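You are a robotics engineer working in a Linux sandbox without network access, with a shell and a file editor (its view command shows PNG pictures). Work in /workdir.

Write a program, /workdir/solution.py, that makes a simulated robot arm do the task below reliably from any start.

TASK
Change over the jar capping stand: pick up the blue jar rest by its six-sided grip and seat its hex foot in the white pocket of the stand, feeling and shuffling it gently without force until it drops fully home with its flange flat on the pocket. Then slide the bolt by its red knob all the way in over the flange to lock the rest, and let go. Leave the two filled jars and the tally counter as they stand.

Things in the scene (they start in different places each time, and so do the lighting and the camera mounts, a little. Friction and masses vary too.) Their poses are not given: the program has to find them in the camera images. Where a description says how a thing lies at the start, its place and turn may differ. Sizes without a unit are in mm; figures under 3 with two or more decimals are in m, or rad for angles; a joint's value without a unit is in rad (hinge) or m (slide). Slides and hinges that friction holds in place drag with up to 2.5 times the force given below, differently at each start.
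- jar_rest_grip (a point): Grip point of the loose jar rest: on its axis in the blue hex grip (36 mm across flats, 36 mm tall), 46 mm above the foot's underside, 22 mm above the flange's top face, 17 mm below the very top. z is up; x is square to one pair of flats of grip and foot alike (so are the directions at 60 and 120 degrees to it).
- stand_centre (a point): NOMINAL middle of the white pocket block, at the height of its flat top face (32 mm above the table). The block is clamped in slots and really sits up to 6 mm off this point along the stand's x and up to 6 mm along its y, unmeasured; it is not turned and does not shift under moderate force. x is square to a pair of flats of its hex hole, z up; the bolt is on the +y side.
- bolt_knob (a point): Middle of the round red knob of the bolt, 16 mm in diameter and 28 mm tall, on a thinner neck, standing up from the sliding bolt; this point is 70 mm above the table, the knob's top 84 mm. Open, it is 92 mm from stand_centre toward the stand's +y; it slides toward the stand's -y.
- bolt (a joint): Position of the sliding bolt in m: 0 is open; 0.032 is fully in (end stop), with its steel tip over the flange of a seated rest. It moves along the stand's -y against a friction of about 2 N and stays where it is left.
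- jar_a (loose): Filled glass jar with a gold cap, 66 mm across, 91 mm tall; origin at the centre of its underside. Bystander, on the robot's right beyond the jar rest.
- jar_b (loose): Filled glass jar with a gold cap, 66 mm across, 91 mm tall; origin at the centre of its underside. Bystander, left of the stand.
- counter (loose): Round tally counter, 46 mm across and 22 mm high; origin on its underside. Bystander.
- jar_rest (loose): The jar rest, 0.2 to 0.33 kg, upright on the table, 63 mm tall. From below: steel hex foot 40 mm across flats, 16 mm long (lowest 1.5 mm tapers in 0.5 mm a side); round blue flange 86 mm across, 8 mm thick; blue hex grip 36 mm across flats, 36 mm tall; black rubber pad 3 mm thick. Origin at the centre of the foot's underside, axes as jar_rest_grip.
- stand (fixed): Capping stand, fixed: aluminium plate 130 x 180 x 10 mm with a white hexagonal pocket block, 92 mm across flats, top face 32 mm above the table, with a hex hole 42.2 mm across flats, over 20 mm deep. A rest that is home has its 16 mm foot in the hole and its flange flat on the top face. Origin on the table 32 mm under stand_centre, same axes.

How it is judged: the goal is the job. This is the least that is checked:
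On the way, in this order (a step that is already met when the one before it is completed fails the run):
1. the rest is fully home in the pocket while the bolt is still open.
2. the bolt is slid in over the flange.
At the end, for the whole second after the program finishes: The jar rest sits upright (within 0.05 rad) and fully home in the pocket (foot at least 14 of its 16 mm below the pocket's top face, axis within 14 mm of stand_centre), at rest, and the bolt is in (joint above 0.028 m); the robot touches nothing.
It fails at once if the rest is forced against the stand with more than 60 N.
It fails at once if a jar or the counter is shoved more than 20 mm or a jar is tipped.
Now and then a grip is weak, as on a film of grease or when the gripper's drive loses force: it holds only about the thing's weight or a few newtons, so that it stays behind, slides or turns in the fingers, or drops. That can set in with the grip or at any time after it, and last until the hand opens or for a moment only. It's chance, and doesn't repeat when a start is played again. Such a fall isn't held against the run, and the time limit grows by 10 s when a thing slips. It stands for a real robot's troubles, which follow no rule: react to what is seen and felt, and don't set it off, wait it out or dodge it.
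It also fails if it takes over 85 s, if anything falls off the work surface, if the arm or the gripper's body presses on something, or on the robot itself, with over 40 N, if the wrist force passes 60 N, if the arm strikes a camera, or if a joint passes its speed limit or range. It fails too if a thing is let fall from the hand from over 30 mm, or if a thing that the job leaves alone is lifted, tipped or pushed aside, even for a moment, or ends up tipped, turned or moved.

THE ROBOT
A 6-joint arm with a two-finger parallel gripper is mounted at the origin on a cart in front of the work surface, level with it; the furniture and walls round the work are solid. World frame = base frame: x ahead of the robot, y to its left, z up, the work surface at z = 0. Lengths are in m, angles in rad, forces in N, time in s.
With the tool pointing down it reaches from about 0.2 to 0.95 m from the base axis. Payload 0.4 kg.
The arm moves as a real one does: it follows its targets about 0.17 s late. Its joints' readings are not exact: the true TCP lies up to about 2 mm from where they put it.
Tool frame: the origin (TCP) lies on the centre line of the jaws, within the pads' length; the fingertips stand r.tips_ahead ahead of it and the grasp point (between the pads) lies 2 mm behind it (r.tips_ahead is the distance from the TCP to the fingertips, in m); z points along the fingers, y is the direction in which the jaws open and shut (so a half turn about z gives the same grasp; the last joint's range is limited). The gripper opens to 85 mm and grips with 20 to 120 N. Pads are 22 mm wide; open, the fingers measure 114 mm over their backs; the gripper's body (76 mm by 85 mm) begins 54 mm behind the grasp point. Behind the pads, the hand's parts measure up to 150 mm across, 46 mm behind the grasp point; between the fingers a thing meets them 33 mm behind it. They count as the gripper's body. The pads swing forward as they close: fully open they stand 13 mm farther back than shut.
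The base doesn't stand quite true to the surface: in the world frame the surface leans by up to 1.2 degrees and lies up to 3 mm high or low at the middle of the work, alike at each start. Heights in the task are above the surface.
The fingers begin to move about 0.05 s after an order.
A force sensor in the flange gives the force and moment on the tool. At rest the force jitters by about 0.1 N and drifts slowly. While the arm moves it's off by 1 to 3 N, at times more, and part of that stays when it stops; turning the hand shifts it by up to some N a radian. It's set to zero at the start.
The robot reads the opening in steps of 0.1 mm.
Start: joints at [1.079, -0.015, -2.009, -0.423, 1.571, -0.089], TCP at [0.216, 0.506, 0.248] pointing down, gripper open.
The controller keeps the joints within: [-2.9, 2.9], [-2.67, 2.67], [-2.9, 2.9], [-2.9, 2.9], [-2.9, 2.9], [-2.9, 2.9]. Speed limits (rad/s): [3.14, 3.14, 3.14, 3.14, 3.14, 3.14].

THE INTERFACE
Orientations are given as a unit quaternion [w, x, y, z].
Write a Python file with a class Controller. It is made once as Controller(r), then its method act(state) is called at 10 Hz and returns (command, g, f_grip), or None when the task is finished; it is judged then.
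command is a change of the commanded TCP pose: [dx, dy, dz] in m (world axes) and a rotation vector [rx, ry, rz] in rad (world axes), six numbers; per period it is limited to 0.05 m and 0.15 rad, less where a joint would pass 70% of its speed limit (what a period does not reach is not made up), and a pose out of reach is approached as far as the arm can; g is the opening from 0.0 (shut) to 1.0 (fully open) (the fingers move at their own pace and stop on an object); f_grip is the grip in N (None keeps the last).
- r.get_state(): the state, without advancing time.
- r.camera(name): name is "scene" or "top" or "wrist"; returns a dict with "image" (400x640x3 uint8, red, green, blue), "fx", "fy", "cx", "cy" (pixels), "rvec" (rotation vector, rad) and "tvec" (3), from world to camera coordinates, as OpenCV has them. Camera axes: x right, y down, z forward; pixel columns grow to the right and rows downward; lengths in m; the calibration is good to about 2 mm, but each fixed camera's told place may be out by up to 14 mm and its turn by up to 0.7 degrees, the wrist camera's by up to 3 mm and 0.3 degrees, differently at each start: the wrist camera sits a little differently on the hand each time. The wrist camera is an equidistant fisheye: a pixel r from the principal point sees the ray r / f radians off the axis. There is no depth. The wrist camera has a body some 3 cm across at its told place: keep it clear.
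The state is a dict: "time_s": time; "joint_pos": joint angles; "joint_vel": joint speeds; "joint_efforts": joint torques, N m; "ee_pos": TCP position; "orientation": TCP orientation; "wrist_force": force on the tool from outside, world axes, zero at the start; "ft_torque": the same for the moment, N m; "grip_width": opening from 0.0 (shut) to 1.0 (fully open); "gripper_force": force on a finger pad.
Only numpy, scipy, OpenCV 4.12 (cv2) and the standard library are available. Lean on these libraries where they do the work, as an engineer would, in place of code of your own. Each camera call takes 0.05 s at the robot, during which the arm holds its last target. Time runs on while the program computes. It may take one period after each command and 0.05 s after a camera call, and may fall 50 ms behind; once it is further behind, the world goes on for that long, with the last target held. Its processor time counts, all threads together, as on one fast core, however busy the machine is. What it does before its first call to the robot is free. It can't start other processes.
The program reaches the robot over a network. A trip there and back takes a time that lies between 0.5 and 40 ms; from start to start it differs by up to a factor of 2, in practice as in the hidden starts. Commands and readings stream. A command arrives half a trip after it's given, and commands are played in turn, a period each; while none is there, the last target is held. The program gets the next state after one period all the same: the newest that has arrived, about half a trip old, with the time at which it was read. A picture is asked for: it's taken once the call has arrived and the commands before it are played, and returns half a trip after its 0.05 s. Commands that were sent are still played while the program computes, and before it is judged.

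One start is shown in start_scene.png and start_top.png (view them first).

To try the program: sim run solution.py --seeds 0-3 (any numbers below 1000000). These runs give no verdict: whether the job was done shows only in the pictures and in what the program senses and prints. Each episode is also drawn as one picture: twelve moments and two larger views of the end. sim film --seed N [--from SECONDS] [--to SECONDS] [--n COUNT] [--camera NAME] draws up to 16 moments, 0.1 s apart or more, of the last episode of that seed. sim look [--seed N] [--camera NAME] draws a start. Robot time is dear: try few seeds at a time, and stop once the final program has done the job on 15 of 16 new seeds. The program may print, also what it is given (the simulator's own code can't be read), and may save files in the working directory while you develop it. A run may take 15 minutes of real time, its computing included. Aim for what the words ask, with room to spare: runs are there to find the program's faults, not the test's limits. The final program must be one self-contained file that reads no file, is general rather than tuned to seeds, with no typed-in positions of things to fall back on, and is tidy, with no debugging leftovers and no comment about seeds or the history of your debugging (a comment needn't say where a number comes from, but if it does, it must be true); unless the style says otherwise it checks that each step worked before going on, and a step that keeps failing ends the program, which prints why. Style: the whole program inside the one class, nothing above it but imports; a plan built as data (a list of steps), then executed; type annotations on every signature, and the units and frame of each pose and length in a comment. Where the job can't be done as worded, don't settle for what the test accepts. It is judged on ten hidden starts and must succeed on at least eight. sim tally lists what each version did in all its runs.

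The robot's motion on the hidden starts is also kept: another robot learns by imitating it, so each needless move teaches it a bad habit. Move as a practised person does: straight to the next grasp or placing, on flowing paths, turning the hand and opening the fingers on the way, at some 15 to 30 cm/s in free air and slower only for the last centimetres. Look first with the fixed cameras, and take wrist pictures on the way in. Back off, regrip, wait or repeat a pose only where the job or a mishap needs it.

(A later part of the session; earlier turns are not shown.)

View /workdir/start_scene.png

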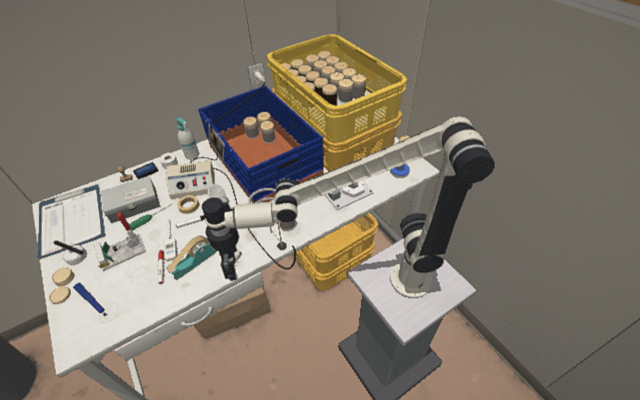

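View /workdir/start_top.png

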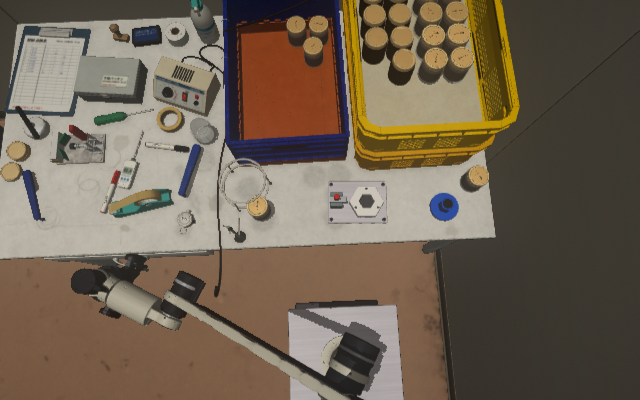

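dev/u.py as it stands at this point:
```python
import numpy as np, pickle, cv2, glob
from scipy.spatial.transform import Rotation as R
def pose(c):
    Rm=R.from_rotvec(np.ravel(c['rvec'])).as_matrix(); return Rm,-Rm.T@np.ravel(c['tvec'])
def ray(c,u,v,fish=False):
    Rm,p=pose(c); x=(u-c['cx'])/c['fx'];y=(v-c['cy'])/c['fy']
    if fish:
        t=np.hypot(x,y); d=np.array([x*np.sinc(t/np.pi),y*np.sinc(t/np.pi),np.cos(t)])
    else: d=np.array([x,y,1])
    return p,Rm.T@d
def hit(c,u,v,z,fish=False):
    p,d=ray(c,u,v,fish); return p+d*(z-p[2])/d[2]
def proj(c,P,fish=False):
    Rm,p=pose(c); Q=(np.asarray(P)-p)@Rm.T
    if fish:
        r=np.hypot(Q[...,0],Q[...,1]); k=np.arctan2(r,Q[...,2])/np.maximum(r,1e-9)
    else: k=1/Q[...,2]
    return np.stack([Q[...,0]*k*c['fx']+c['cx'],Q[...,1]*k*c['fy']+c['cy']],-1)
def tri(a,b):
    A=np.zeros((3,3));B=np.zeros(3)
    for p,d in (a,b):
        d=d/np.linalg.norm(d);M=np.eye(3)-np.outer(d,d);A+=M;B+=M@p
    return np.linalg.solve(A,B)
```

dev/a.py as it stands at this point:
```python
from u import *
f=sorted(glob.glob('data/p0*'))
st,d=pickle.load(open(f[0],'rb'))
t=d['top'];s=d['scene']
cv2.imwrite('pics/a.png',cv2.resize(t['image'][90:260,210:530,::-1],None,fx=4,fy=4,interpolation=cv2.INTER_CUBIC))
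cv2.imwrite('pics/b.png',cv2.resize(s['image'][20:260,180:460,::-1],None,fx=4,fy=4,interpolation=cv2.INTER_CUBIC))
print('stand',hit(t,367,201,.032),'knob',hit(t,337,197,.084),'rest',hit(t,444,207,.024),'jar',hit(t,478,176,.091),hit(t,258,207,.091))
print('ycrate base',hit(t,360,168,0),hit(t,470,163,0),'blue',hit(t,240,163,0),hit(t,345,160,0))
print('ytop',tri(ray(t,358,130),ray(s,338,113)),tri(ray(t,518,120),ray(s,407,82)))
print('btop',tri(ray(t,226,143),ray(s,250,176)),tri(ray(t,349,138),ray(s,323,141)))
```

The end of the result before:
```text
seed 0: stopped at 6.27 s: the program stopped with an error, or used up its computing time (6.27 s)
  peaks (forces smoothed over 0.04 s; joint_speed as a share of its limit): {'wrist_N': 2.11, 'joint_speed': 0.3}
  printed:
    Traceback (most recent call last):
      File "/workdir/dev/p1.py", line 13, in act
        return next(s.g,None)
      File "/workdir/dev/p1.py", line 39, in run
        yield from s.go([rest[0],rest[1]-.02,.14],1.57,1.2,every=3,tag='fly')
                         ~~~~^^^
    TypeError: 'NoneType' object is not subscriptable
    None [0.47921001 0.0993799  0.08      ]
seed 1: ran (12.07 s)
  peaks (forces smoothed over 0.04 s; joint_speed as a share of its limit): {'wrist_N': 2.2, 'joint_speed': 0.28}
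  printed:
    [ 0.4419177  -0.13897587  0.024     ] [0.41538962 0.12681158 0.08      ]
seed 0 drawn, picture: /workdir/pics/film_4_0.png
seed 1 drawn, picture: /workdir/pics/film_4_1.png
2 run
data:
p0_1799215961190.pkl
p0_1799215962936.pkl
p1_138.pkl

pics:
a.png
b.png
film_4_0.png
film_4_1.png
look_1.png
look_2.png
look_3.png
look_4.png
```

```bash
cd /workdir; cat > dev/a.py <<'E'
from u import *
t,log,pics=pickle.load(open('data/p1_138.pkl','rb'))
np.set_printoptions(precision=4,suppress=True,linewidth=200)
for st,P,Q in log[::2]:
    print('%.2f'%st['time_s'],P,st['ee_pos'],st['wrist_force'].round(2),st['joint_pos'].round(2),round(st['grip_width'],3))
for tag,c,a,b in pics:
    Rm,p=pose(c);Rt=R.from_quat(b['orientation'],scalar_first=True).as_matrix()
    print(tag,a['time_s'],b['time_s'],p,Rt.T@(p-b['ee_pos']))
ims=[c['image'][...,::-1] for _,c,_,_ in pics]
sel=[5,7,9,10,11,13,16,18,21]
cv2.imwrite('pics/a.png',np.vstack([np.hstack([ims[i] for i in sel[k:k+3]]) for k in (0,3,6)]))
E
python3 dev/a.py
```

View /workdir/pics/a.png

View /workdir/pics/film_4_1.png

```text
0.00 [0.2143 0.5029 0.2454] [0.2137 0.5046 0.2457] [0. 0. 0.] [ 1.08 -0.02 -2.01 -0.42  1.57 -0.09] 1.0
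0.25 [0.2184 0.4901 0.2433] [0.2139 0.5044 0.2469] [ 0.07  0.56 -0.81] [ 1.08 -0.02 -2.01 -0.42  1.57 -0.09] 1.0
0.50 [0.226  0.4662 0.2394] [0.2192 0.4933 0.2462] [0.15 1.73 0.79] [ 1.06 -0.04 -2.04 -0.43  1.57 -0.12] 1.0
0.70 [0.2366 0.4331 0.2339] [0.2257 0.4743 0.2432] [ 0.12  0.42 -1.75] [ 1.03 -0.07 -2.08 -0.43  1.57 -0.16] 1.0
0.95 [0.2496 0.3927 0.2272] [0.2367 0.4424 0.2381] [0.26 1.7  0.02] [ 0.98 -0.13 -2.14 -0.44  1.57 -0.23] 1.0
1.20 [0.2644 0.3468 0.2196] [0.252  0.3989 0.2311] [ 1.15  0.85 -0.23] [ 0.91 -0.2  -2.22 -0.45  1.57 -0.34] 1.0
1.40 [0.2803 0.2971 0.2114] [0.2629 0.3611 0.2249] [ 1.71  1.17 -0.45] [ 0.83 -0.26 -2.28 -0.45  1.57 -0.45] 1.0
1.66 [0.2969 0.2457 0.2028] [0.279  0.311  0.2167] [ 0.14  2.9  -1.24] [ 0.72 -0.34 -2.36 -0.45  1.57 -0.6 ] 1.0
1.91 [0.3134 0.1942 0.1943] [0.298  0.2547 0.2078] [1.69 1.61 1.45] [ 0.58 -0.41 -2.42 -0.45  1.57 -0.78] 1.0
2.11 [0.3293 0.1446 0.1861] [0.3117 0.2109 0.2002] [ 0.43  1.98 -0.02] [ 0.46 -0.45 -2.47 -0.45  1.57 -0.93] 1.0
2.36 [0.3441 0.0986 0.1785] [0.3281 0.158  0.1912] [1.4  0.61 0.69] [ 0.31 -0.48 -2.5  -0.46  1.57 -1.12] 1.0
2.61 [0.3571 0.0582 0.1718] [0.3442 0.1075 0.1835] [0.67 2.98 1.23] [ 0.16 -0.48 -2.52 -0.48  1.58 -1.31] 1.0
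2.81 [0.3677 0.0252 0.1663] [0.3557 0.071  0.1778] [1.04 1.49 1.48] [ 0.06 -0.46 -2.53 -0.5   1.57 -1.44] 1.0
3.06 [0.3753 0.0013 0.1624] [0.366  0.0352 0.1704] [ 0.92  1.22 -0.4 ] [-0.04 -0.43 -2.53 -0.54  1.58 -1.57] 1.0
3.31 [ 0.3795 -0.0115  0.1603] [0.3735 0.0053 0.1641] [ 0.53  2.61 -0.44] [-0.12 -0.39 -2.53 -0.56  1.57 -1.67] 1.0
3.51 [ 0.38   -0.0132  0.16  ] [ 0.3791 -0.0069  0.163 ] [ 1.08  2.42 -0.4 ] [-0.15 -0.37 -2.52 -0.58  1.58 -1.71] 1.0
3.76 [ 0.38   -0.0132  0.16  ] [ 0.3815 -0.0115  0.1625] [ 1.63  2.44 -1.29] [-0.16 -0.36 -2.51 -0.58  1.58 -1.73] 1.0
3.96 [ 0.38   -0.0132  0.16  ] [ 0.3818 -0.0117  0.1626] [ 1.17  2.84 -0.85] [-0.16 -0.36 -2.51 -0.58  1.58 -1.73] 1.0
4.16 [ 0.38   -0.0132  0.16  ] [ 0.3819 -0.0117  0.1626] [ 1.18  2.74 -0.86] [-0.16 -0.36 -2.51 -0.58  1.58 -1.73] 1.0
4.36 [ 0.381  -0.0137  0.1589] [ 0.3819 -0.0117  0.1626] [ 1.2   2.98 -1.01] [-0.16 -0.36 -2.51 -0.58  1.58 -1.73] 1.0
4.61 [ 0.3876 -0.0175  0.1514] [ 0.3828 -0.0122  0.1618] [ 1.12  2.38 -0.02] [-0.16 -0.35 -2.51 -0.59  1.58 -1.73] 1.0
4.81 [ 0.3977 -0.0232  0.14  ] [ 0.3878 -0.0143  0.1562] [1.52 2.33 0.86] [-0.17 -0.32 -2.51 -0.62  1.58 -1.74] 1.0
5.01 [ 0.4077 -0.0289  0.1286] [ 0.3968 -0.0193  0.146 ] [0.83 1.77 0.6 ] [-0.18 -0.26 -2.5  -0.67  1.58 -1.75] 1.0
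5.21 [ 0.4144 -0.0326  0.1211] [ 0.4066 -0.0263  0.1348] [1.95 2.43 0.11] [-0.19 -0.2  -2.49 -0.72  1.58 -1.76] 1.0
5.41 [ 0.4154 -0.0332  0.12  ] [ 0.414  -0.0305  0.1262] [ 1.01  1.06 -0.15] [-0.2  -0.16 -2.48 -0.75  1.58 -1.76] 1.0
5.61 [ 0.4154 -0.0332  0.12  ] [ 0.4169 -0.0317  0.1231] [0.9  2.02 0.14] [-0.2  -0.14 -2.48 -0.77  1.58 -1.76] 1.0
5.81 [ 0.4154 -0.0332  0.12  ] [ 0.4173 -0.0318  0.1228] [0.65 1.63 0.36] [-0.2  -0.14 -2.48 -0.77  1.58 -1.77] 1.0
6.01 [ 0.4154 -0.0332  0.12  ] [ 0.4173 -0.0318  0.1227] [0.64 1.79 0.32] [-0.2  -0.14 -2.48 -0.77  1.58 -1.77] 1.0
6.21 [ 0.4159 -0.0357  0.1204] [ 0.4173 -0.0318  0.1226] [0.66 1.75 0.55] [-0.2  -0.14 -2.48 -0.77  1.58 -1.77] 1.0
6.47 [ 0.4195 -0.0528  0.1231] [ 0.4179 -0.0329  0.123 ] [ 0.94  2.03 -0.35] [-0.2  -0.14 -2.48 -0.77  1.58 -1.77] 1.0
6.72 [ 0.4254 -0.0805  0.1275] [ 0.4212 -0.0493  0.1256] [0.13 0.45 0.32] [-0.23 -0.13 -2.46 -0.76  1.58 -1.8 ] 1.0
6.92 [ 0.4319 -0.1117  0.1325] [ 0.4261 -0.0704  0.129 ] [ 0.15  3.04 -0.7 ] [-0.28 -0.12 -2.44 -0.75  1.58 -1.85] 1.0
7.17 [ 0.4378 -0.1393  0.1369] [ 0.4325 -0.1017  0.1338] [ 0.62  3.77 -0.96] [-0.35 -0.09 -2.41 -0.74  1.58 -1.91] 1.0
7.42 [ 0.4414 -0.1565  0.1396] [ 0.4386 -0.1344  0.1389] [ 0.88  1.84 -0.25] [-0.41 -0.07 -2.37 -0.73  1.58 -1.97] 1.0
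7.62 [ 0.4419 -0.159   0.14  ] [ 0.442  -0.1506  0.1414] [ 0.92  1.83 -0.98] [-0.44 -0.05 -2.34 -0.72  1.58 -2.  ] 1.0
7.87 [ 0.4419 -0.159   0.14  ] [ 0.4436 -0.157   0.1425] [1.7  1.92 0.42] [-0.45 -0.04 -2.33 -0.71  1.58 -2.02] 1.0
8.07 [ 0.4419 -0.159   0.14  ] [ 0.4438 -0.1574  0.1426] [1.92 1.93 0.46] [-0.45 -0.04 -2.33 -0.71  1.58 -2.02] 1.0
8.27 [ 0.4419 -0.159   0.14  ] [ 0.4438 -0.1574  0.1426] [1.87 1.74 0.3 ] [-0.45 -0.04 -2.33 -0.71  1.58 -2.02] 1.0
8.47 [ 0.4419 -0.1586  0.1392] [ 0.4438 -0.1575  0.1426] [1.93 1.63 0.6 ] [-0.45 -0.04 -2.33 -0.71  1.58 -2.02] 1.0
8.72 [ 0.4419 -0.1559  0.1338] [ 0.4437 -0.1575  0.1421] [1.29 1.76 0.2 ] [-0.45 -0.04 -2.33 -0.71  1.58 -2.01] 1.0
8.97 [ 0.4419 -0.1515  0.125 ] [ 0.4448 -0.156   0.1385] [ 0.78  1.17 -0.35] [-0.44 -0.03 -2.34 -0.73  1.58 -1.96] 1.0
9.17 [ 0.4419 -0.1465  0.115 ] [ 0.4445 -0.152   0.1309] [1.13 0.84 0.35] [-0.44 -0.02 -2.35 -0.76  1.58 -1.89] 1.0
9.42 [ 0.4419 -0.1421  0.1063] [ 0.4445 -0.147   0.1209] [ 0.47  1.26 -0.49] [-0.43 -0.   -2.36 -0.79  1.58 -1.78] 1.0
9.67 [ 0.4419 -0.1394  0.1008] [ 0.4444 -0.142   0.111 ] [1.35 0.3  0.3 ] [-0.42  0.02 -2.37 -0.82  1.58 -1.68] 1.0
9.87 [ 0.4419 -0.139   0.1   ] [ 0.4442 -0.1392  0.1055] [ 0.46  0.13 -0.1 ] [-0.41  0.03 -2.38 -0.84  1.58 -1.63] 1.0
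10.12 [ 0.4419 -0.139   0.1   ] [ 0.4439 -0.1377  0.1029] [0.41 0.18 0.43] [-0.41  0.04 -2.38 -0.85  1.58 -1.61] 0.775
10.32 [ 0.4419 -0.139   0.1   ] [ 0.4439 -0.1376  0.1027] [ 0.71 -0.07  0.23] [-0.41  0.04 -2.38 -0.85  1.58 -1.61] 0.7
10.53 [ 0.4419 -0.139   0.1   ] [ 0.4438 -0.1375  0.1026] [0.45 0.06 0.16] [-0.41  0.04 -2.38 -0.85  1.58 -1.61] 0.7
fly 0.35 0.4 [0.2528 0.5735 0.3733] [ 0.0827  0.0042 -0.1263]
fly 0.7 0.75 [0.261  0.5469 0.3691] [ 0.0859  0.0019 -0.127 ]
fly 1.05 1.1 [0.2742 0.4995 0.3614] [ 0.0884  0.0007 -0.1275]
fly 1.4 1.4583 [0.2919 0.4346 0.3507] [ 0.0904  0.0001 -0.1278]
fly 1.7583 1.8083 [0.3109 0.3643 0.3396] [ 0.0916  0.0001 -0.1279]
fly 2.1083 2.1583 [0.331  0.2886 0.3266] [ 0.092   0.001  -0.1282]
fly 2.4583 2.5083 [0.35   0.2155 0.3139] [ 0.0915  0.002  -0.1276]
fly 2.8083 2.8583 [0.3664 0.1507 0.304 ] [ 0.0897  0.0031 -0.1276]
fly 3.1583 3.2083 [0.3776 0.1008 0.293 ] [ 0.0873  0.0043 -0.1274]
fly 3.5083 3.5583 [0.3858 0.0729 0.2894] [ 0.0824  0.0053 -0.1261]
still 4.3583 4.4083 [0.388  0.0679 0.2892] [ 0.0806  0.0061 -0.126 ]
still 6.2083 6.2667 [0.4234 0.0478 0.2492] [ 0.0806  0.0061 -0.126 ]
fly 6.5667 6.6167 [0.4249 0.0428 0.251 ] [ 0.0844  0.0052 -0.1254]
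fly 6.9167 6.9667 [0.432  0.009  0.2557] [ 0.0877  0.0045 -0.1248]
fly 7.2667 7.3167 [ 0.4414 -0.0365  0.2624] [ 0.0879  0.0046 -0.1247]
fly 7.6167 7.6667 [ 0.4483 -0.0708  0.2679] [ 0.0832  0.0055 -0.1255]
still 8.4667 8.5167 [ 0.4499 -0.0779  0.2692] [ 0.0806  0.0061 -0.126 ]
fly 8.8167 8.8667 [ 0.4523 -0.0781  0.2682] [ 0.0803  0.0049 -0.1265]
fly 9.1667 9.2167 [ 0.4599 -0.0737  0.2574] [ 0.0796  0.0046 -0.1282]
fly 9.5167 9.5667 [ 0.4702 -0.0692  0.2431] [ 0.0796  0.0048 -0.1281]
fly 9.8667 9.925 [ 0.4772 -0.0665  0.232 ] [ 0.0801  0.0057 -0.1271]
still 10.725 10.775 [ 0.4783 -0.0655  0.2292] [ 0.0806  0.0061 -0.126 ]
```

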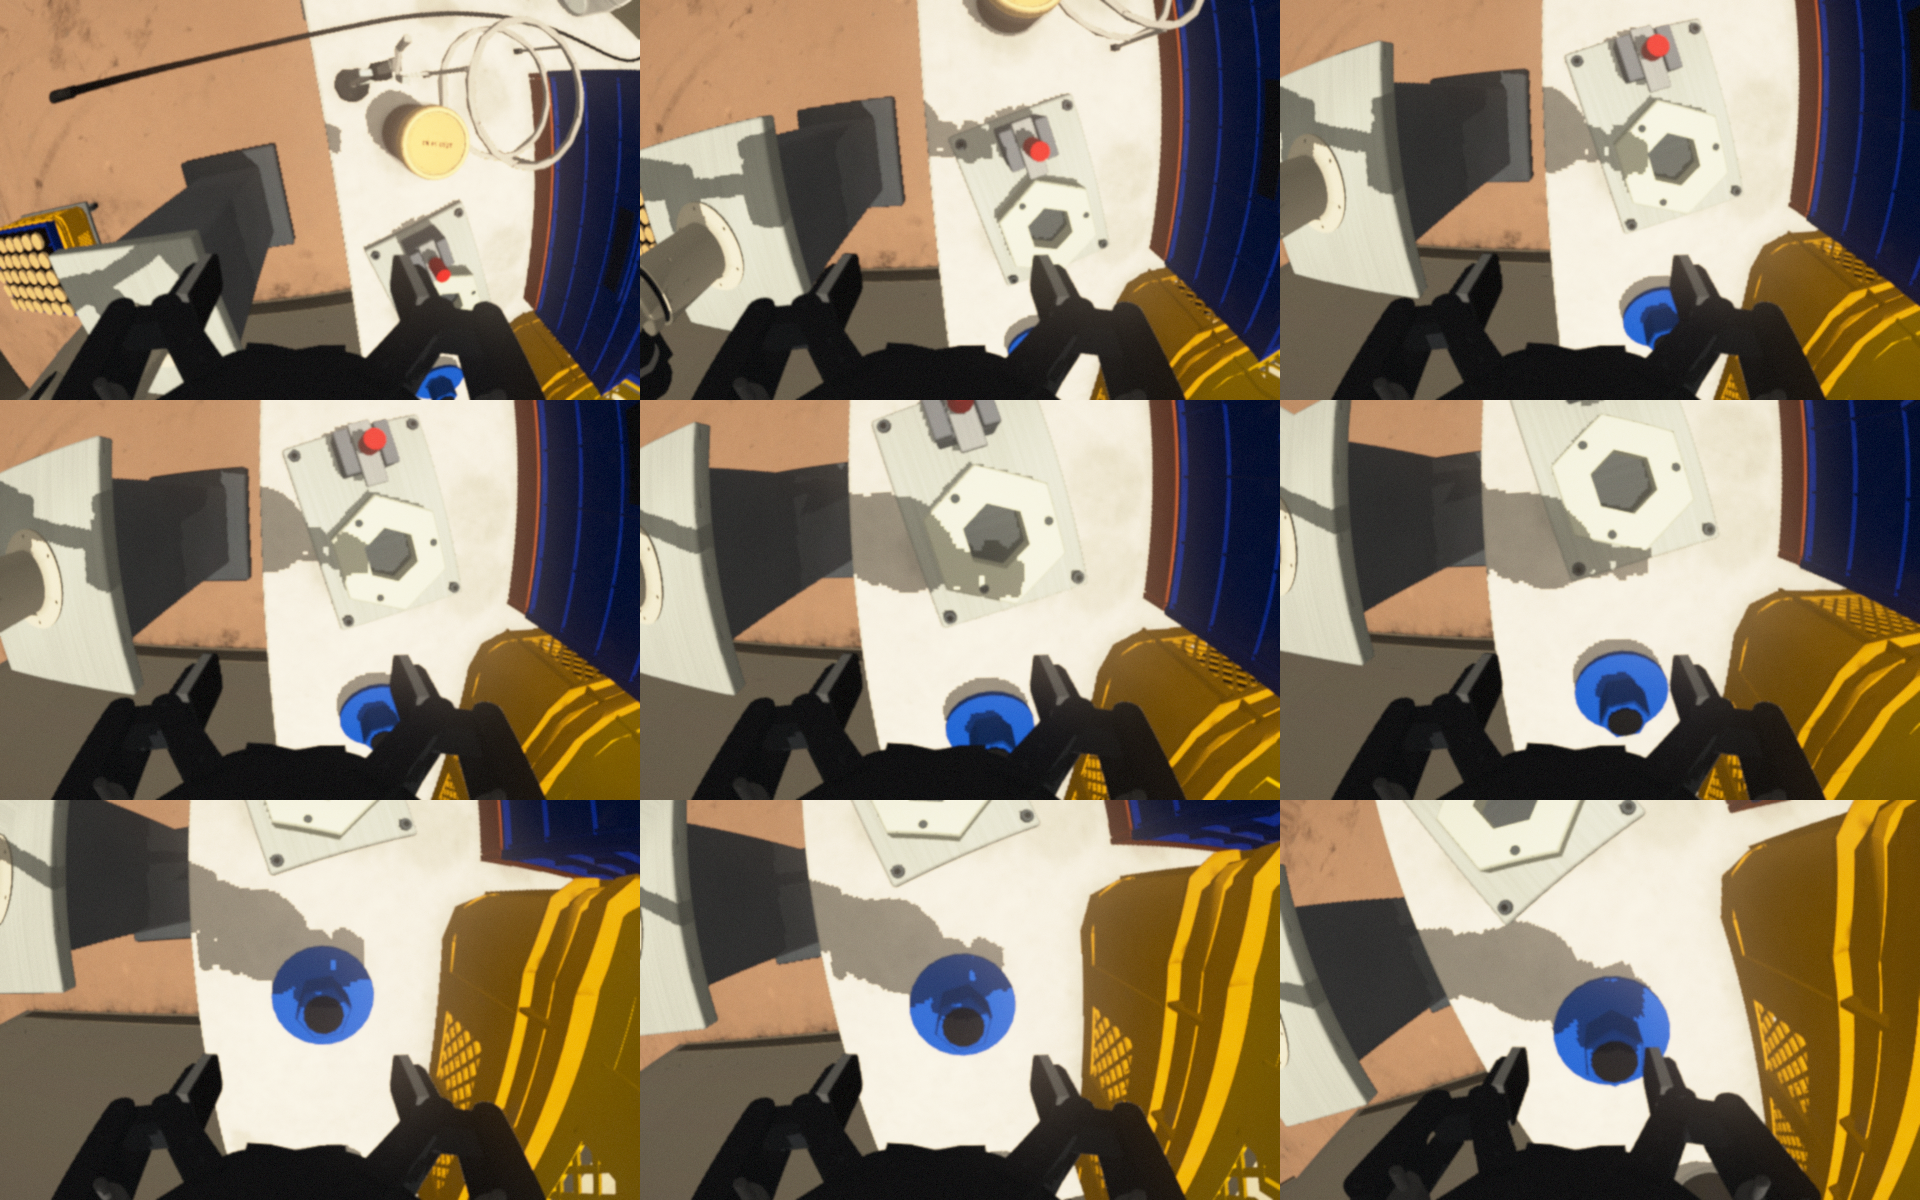

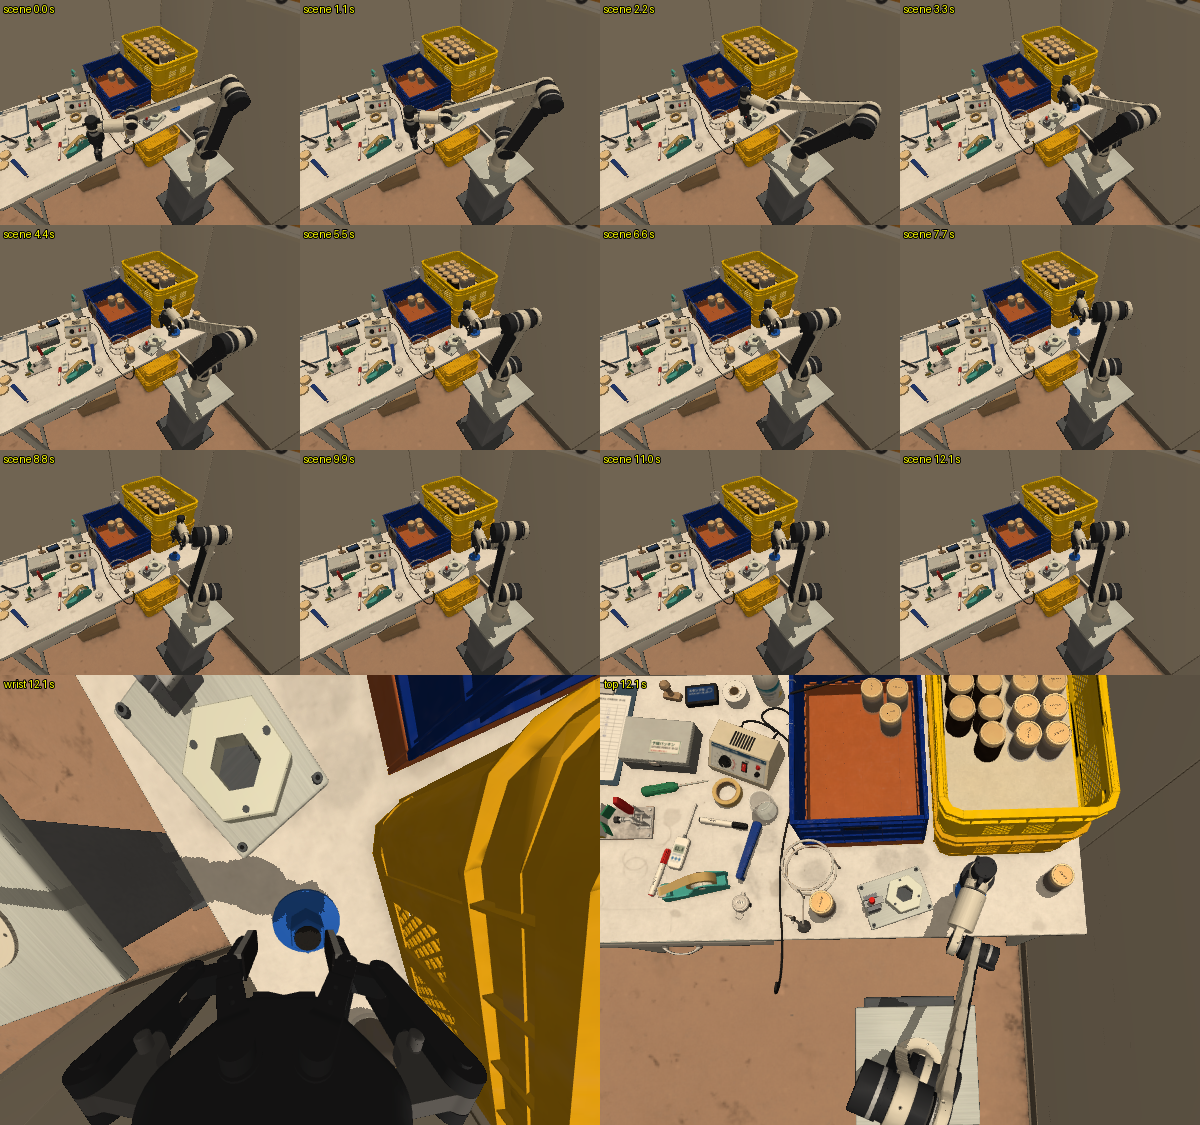

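```bash
cd /workdir; cat > dev/a.py <<'E'
from u import *
t,log,pics=pickle.load(open('data/p1_138.pkl','rb'))
out=[]
for i in (13,14,15,16,19,21):
    c=pics[i][1];u,v=proj(c,[.432,-.145,.035],True).astype(int)
    out.append(cv2.resize(c['image'][v-70:v+70,u-70:u+70,::-1],None,fx=4,fy=4,interpolation=cv2.INTER_CUBIC))
for i in (8,10,11):
    c=pics[i][1];u,v=proj(c,[.425,.04,.035],True).astype(int)
    out.append(cv2.resize(c['image'][v-70:v+70,u-70:u+70,::-1],None,fx=4,fy=4,interpolation=cv2.INTER_CUBIC))
cv2.imwrite('pics/a.png',np.vstack([np.hstack(out[k:k+3]) for k in (0,3,6)]))
E
python3 dev/a.py
```

View /workdir/pics/a.png

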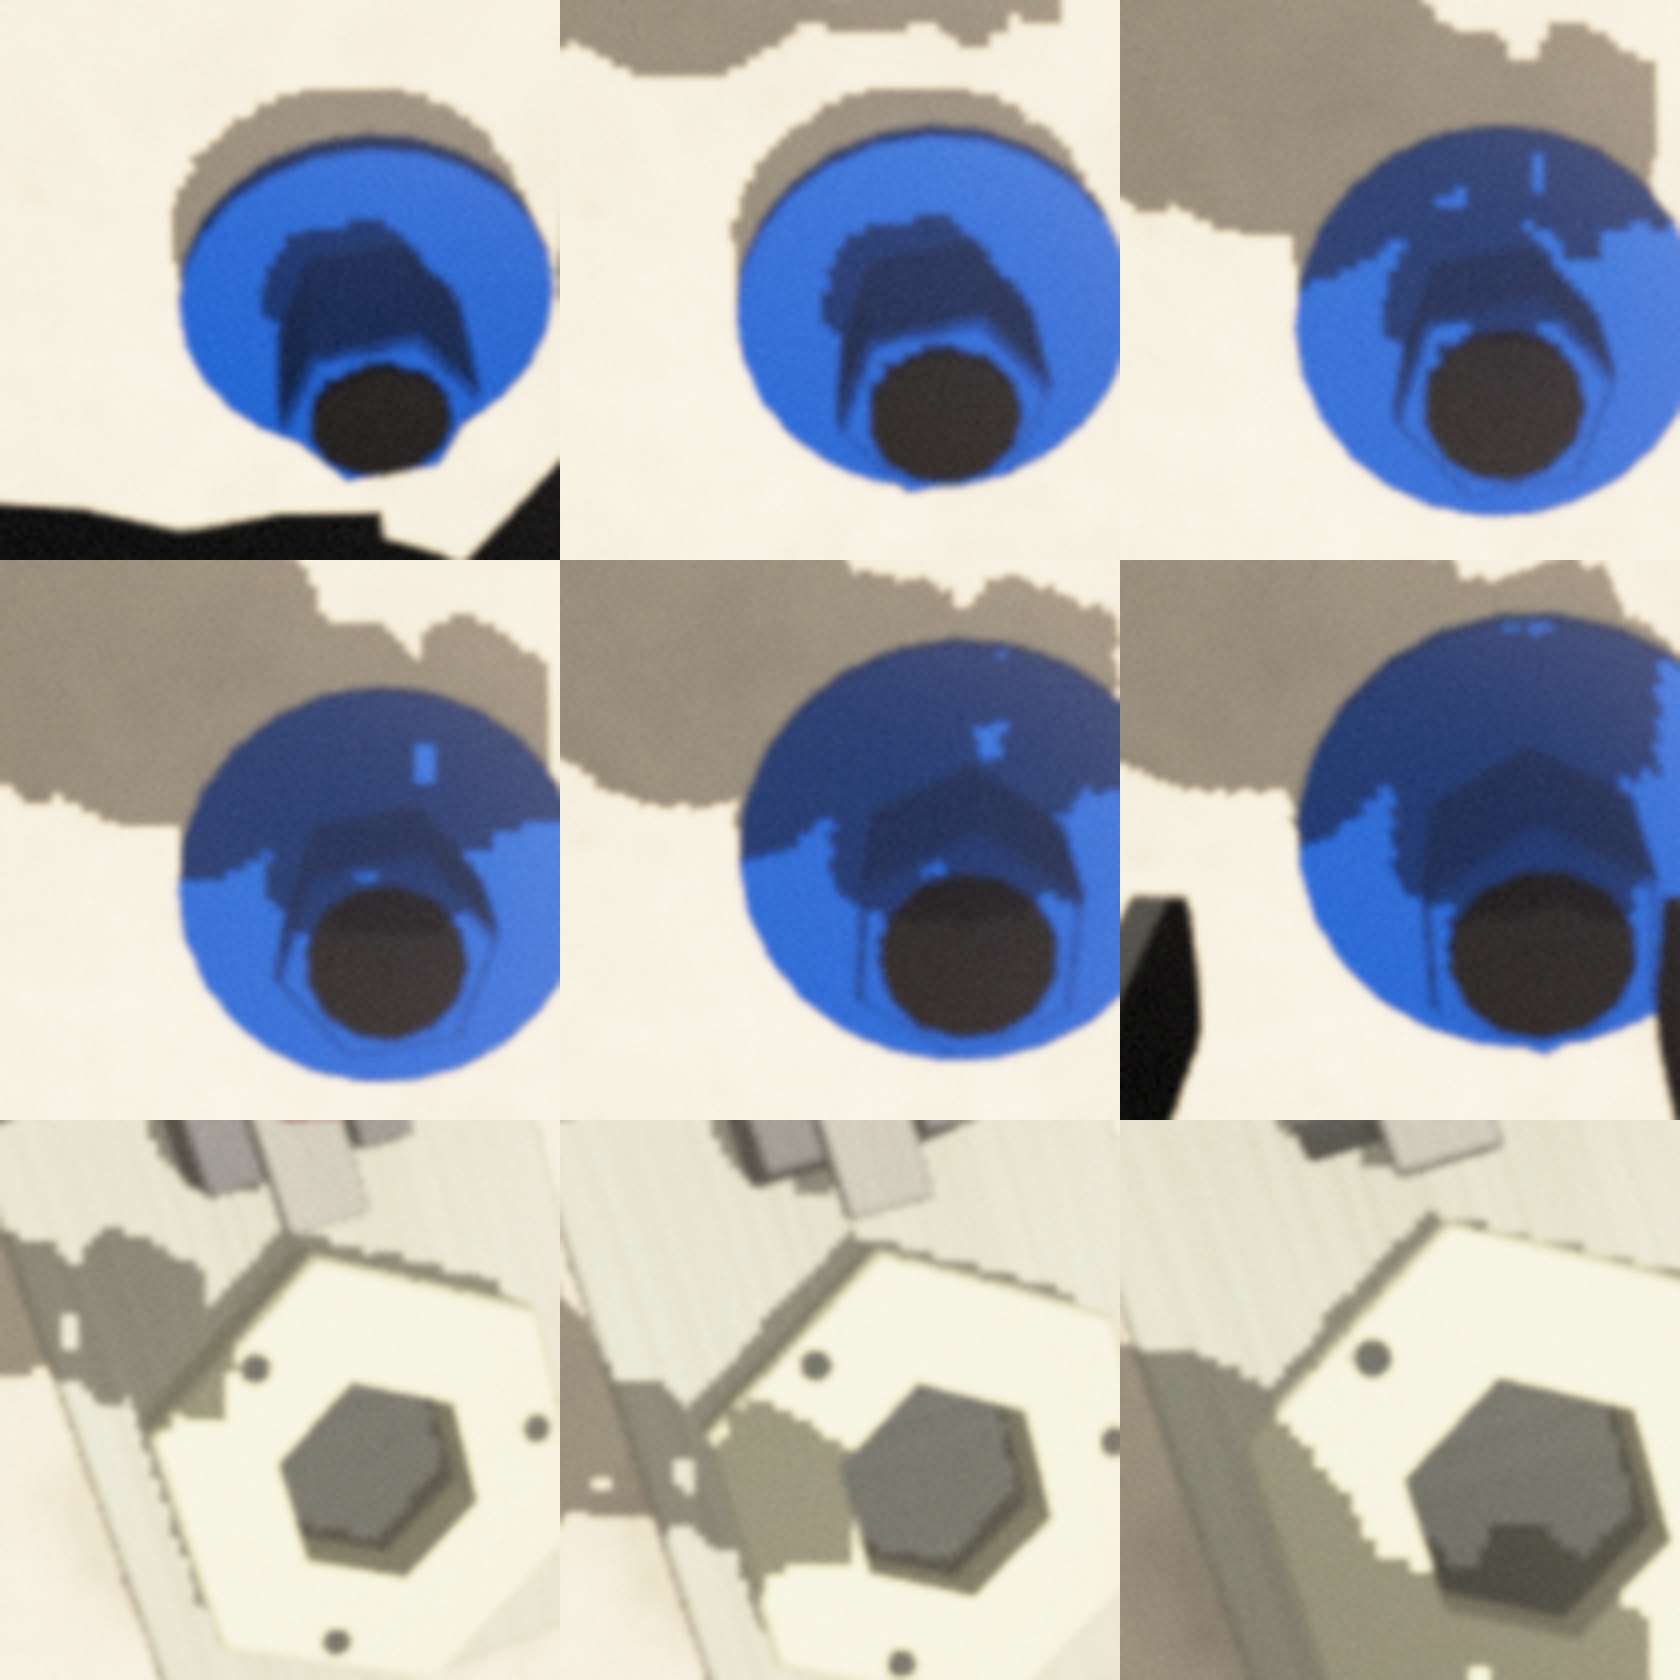

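```bash
cd /workdir; mkdir -p data/looks; for s in $(seq 0 39); do f=$(sim look --seed $s --camera top | awk '{print $2}'); mv $f data/looks/$s.png; done
cat > dev/a.py <<'E'
from u import *
ims=[cv2.imread(f'data/looks/{s}.png')[120:260,215:515] for s in range(40)]
cv2.imwrite('pics/a.png',np.vstack([np.hstack(ims[k:k+5]) for k in range(0,40,5)]))
t,log,pics=pickle.load(open('data/p1_138.pkl','rb'))
o=[]
for i in (11,16):
    c=pics[i][1];im=c['image'][...,::-1].copy()
    im=cv2.resize(im,None,fx=2,fy=2);o.append(im)
cv2.imwrite('pics/b.png',np.vstack(o))
E
python3 dev/a.py
```

View /workdir/pics/a.png

View /workdir/pics/b.png

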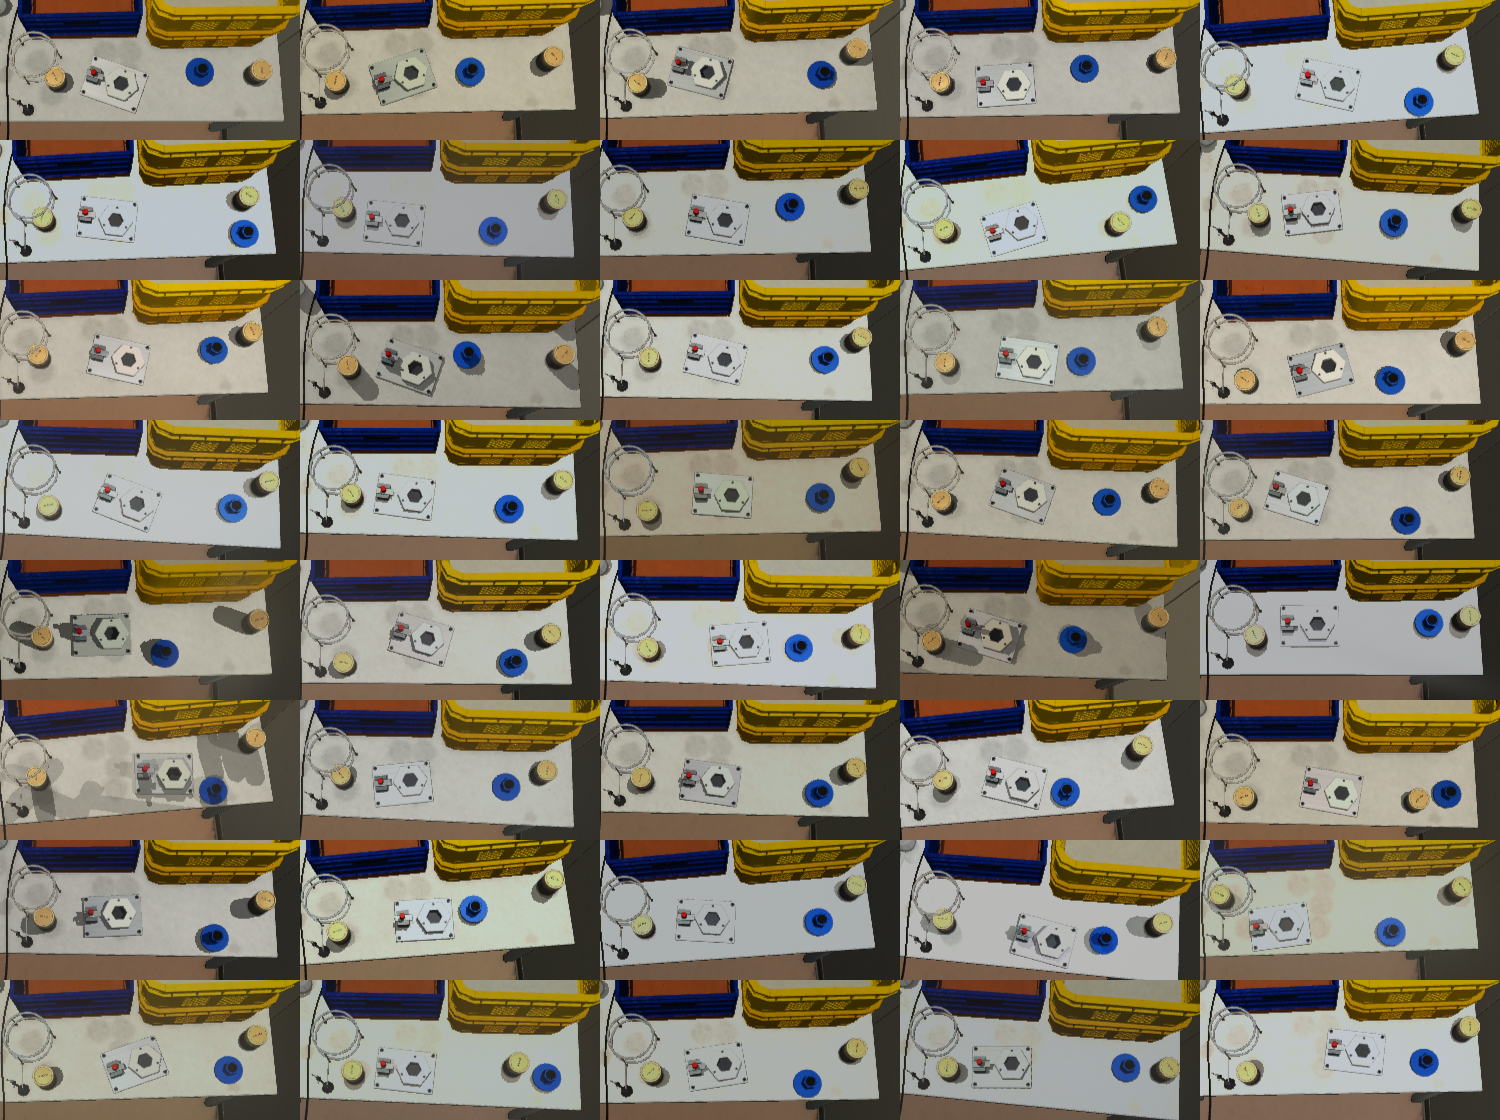

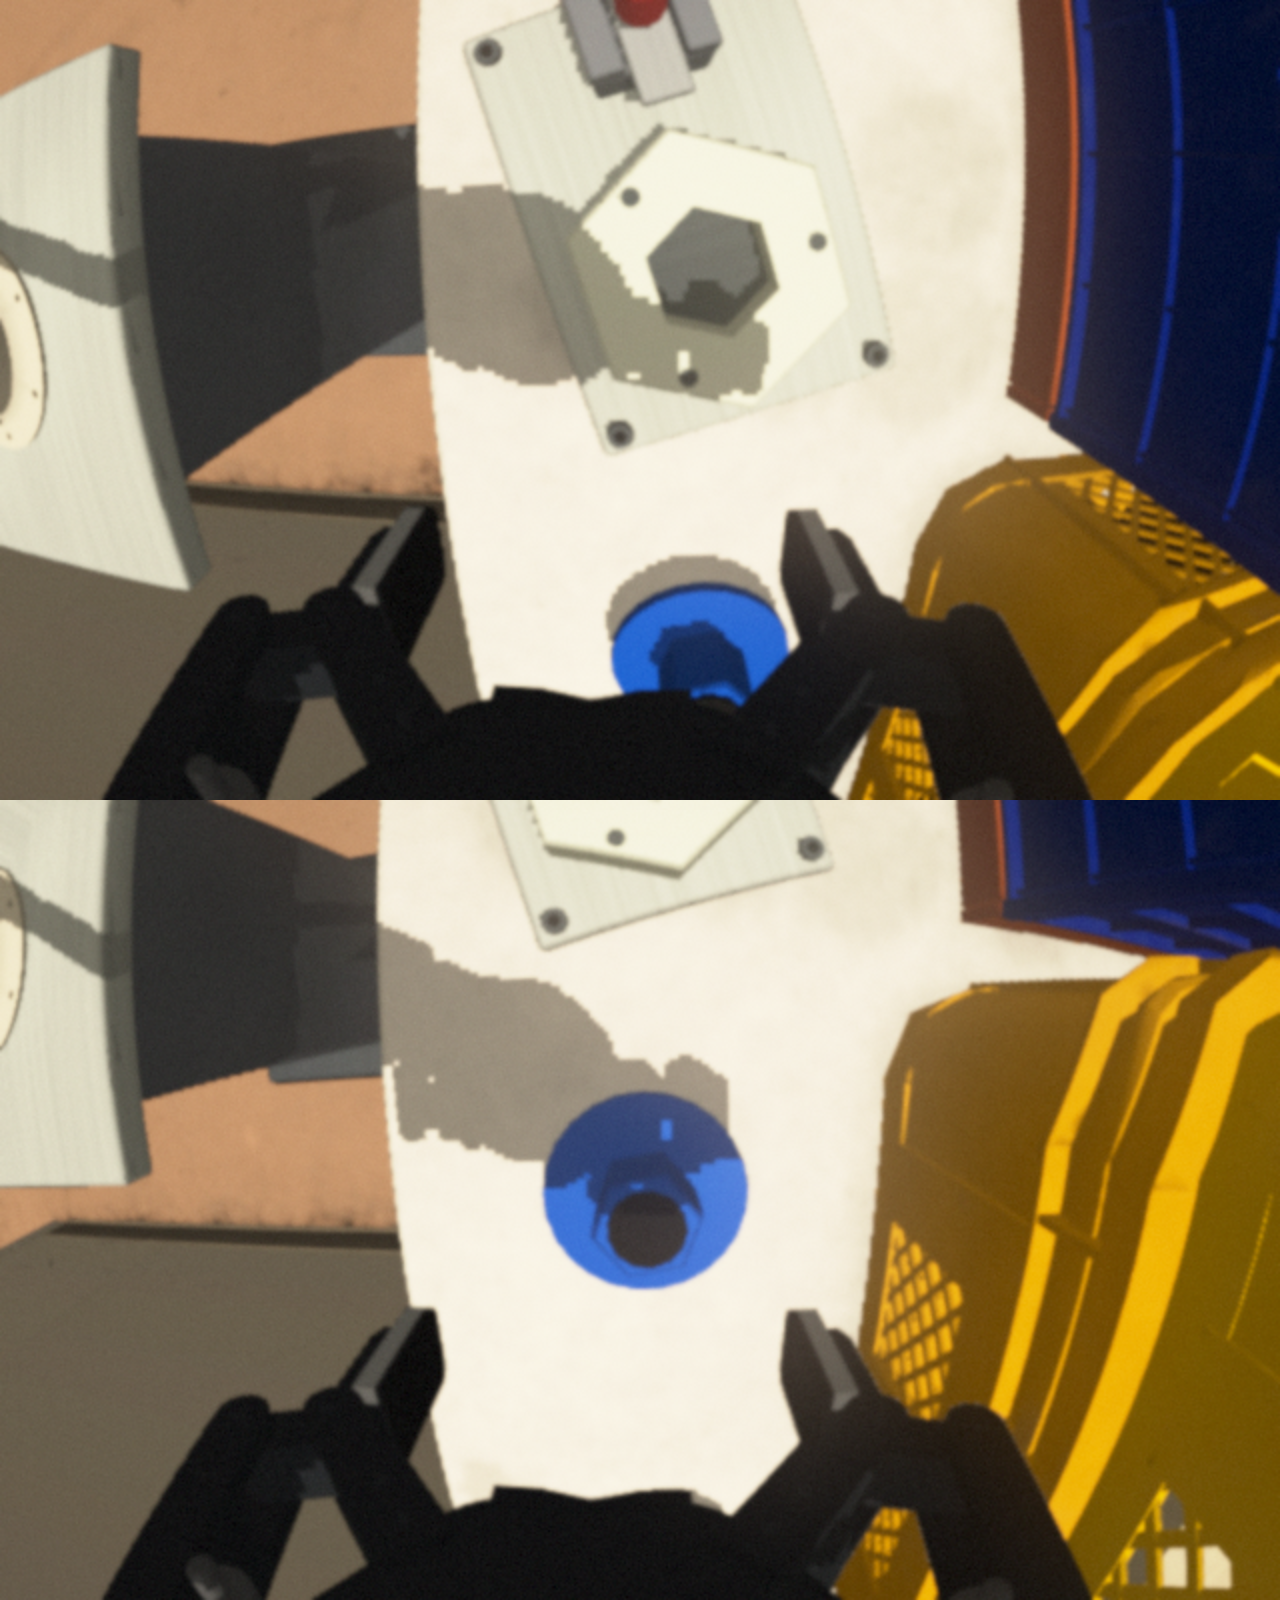

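```bash
cd /workdir; for s in $(seq 40 79); do f=$(sim look --seed $s --camera top | awk '{print $2}'); mv $f data/looks/$s.png; done
cat > dev/cal.py <<'E'
from u import *
t,log,pics=pickle.load(open('data/p1_138.pkl','rb'))
a,b=pics[11][1],pics[16][1]
print('rib',tri(ray(a,600,302,1),ray(b,521,209,1)))
print('foot',hit(b,443,140,0,1),hit(b,432,250,0,1),hit(a,465,260,0,1),'blue',hit(a,508,100,0,1),hit(b,481,50,0,1),'edge',hit(b,190,100,0,1),hit(b,205,270,0,1))
for uv in ((520,200),(576,190)):
  p,d=ray(b,*uv,1); print([ (p+d*(z-p[2])/d[2]).round(3) for z in (.15,.17,.19,.21)])
ref=cv2.imread('data/looks/1.png',0);sift=cv2.SIFT_create(contrastThreshold=.01)
up=lambda i:cv2.resize(i,None,fx=2,fy=2)
m=np.zeros_like(ref);m[85:238,0:492]=1;m[:150,215:]=0;m[160:230,235:480]=0
k0,d0=sift.detectAndCompute(up(ref),up(m))
K=np.array([[t['fx'],0,t['cx']],[0,t['fy'],t['cy']],[0,0,1]]);out={}
Rm,p0=pose(t)
from scipy.optimize import least_squares
for s in range(80):
    im=cv2.imread(f'data/looks/{s}.png');g=cv2.cvtColor(im,cv2.COLOR_BGR2GRAY)
    # rotation-only registration of the whole picture
    k1,d1=sift.detectAndCompute(up(g),None)
    if s==0: k0,d0=sift.detectAndCompute(up(ref),None)
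    ms=[x for x,y in cv2.BFMatcher().knnMatch(d0,d1,2) if x.distance<.75*y.distance]
    P=np.array([hit(t,*(np.array(k0[x.queryIdx].pt)/2-.25),.02) for x in ms]);q=np.array([np.array(k1[x.trainIdx].pt)/2-.25 for x in ms])
    ok=P[:,0]>.3;P=P[ok];q=q[ok]
    def mk(x):
        Q=R.from_rotvec(x[:3])*R.from_matrix(Rm);return dict(t,rvec=Q.as_rotvec(),tvec=-Q.apply(p0+x[3:]),image=im[...,::-1].copy())
    x=np.zeros(6)
    for sc in (10,1): x=least_squares(lambda x:np.r_[(proj(mk(x),P)-q).ravel(),x[3:]*30],x,loss='cauchy',f_scale=sc).x
    out[s]=mk(x)
pickle.dump(out,open('data/tops.pkl','wb'))
E
python3 dev/cal.py
```

```text
rib [ 0.5903733  -0.09970643  0.13108575]
foot [ 0.56249818 -0.11212393  0.        ] [ 0.56420141 -0.22469373  0.        ] [ 0.56793914 -0.10173491  0.        ] blue [0.59217053 0.05647528 0.        ] [ 0.59932478 -0.02377742  0.        ] edge [ 0.3316737  -0.07393326  0.        ] [ 0.32610527 -0.24863323  0.        ]
[array([ 0.545, -0.119,  0.15 ]), array([ 0.529, -0.112,  0.17 ]), array([ 0.513, -0.105,  0.19 ]), array([ 0.497, -0.098,  0.21 ])]
[array([ 0.585, -0.114,  0.15 ]), array([ 0.562, -0.108,  0.17 ]), array([ 0.539, -0.102,  0.19 ]), array([ 0.517, -0.096,  0.21 ])]
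```

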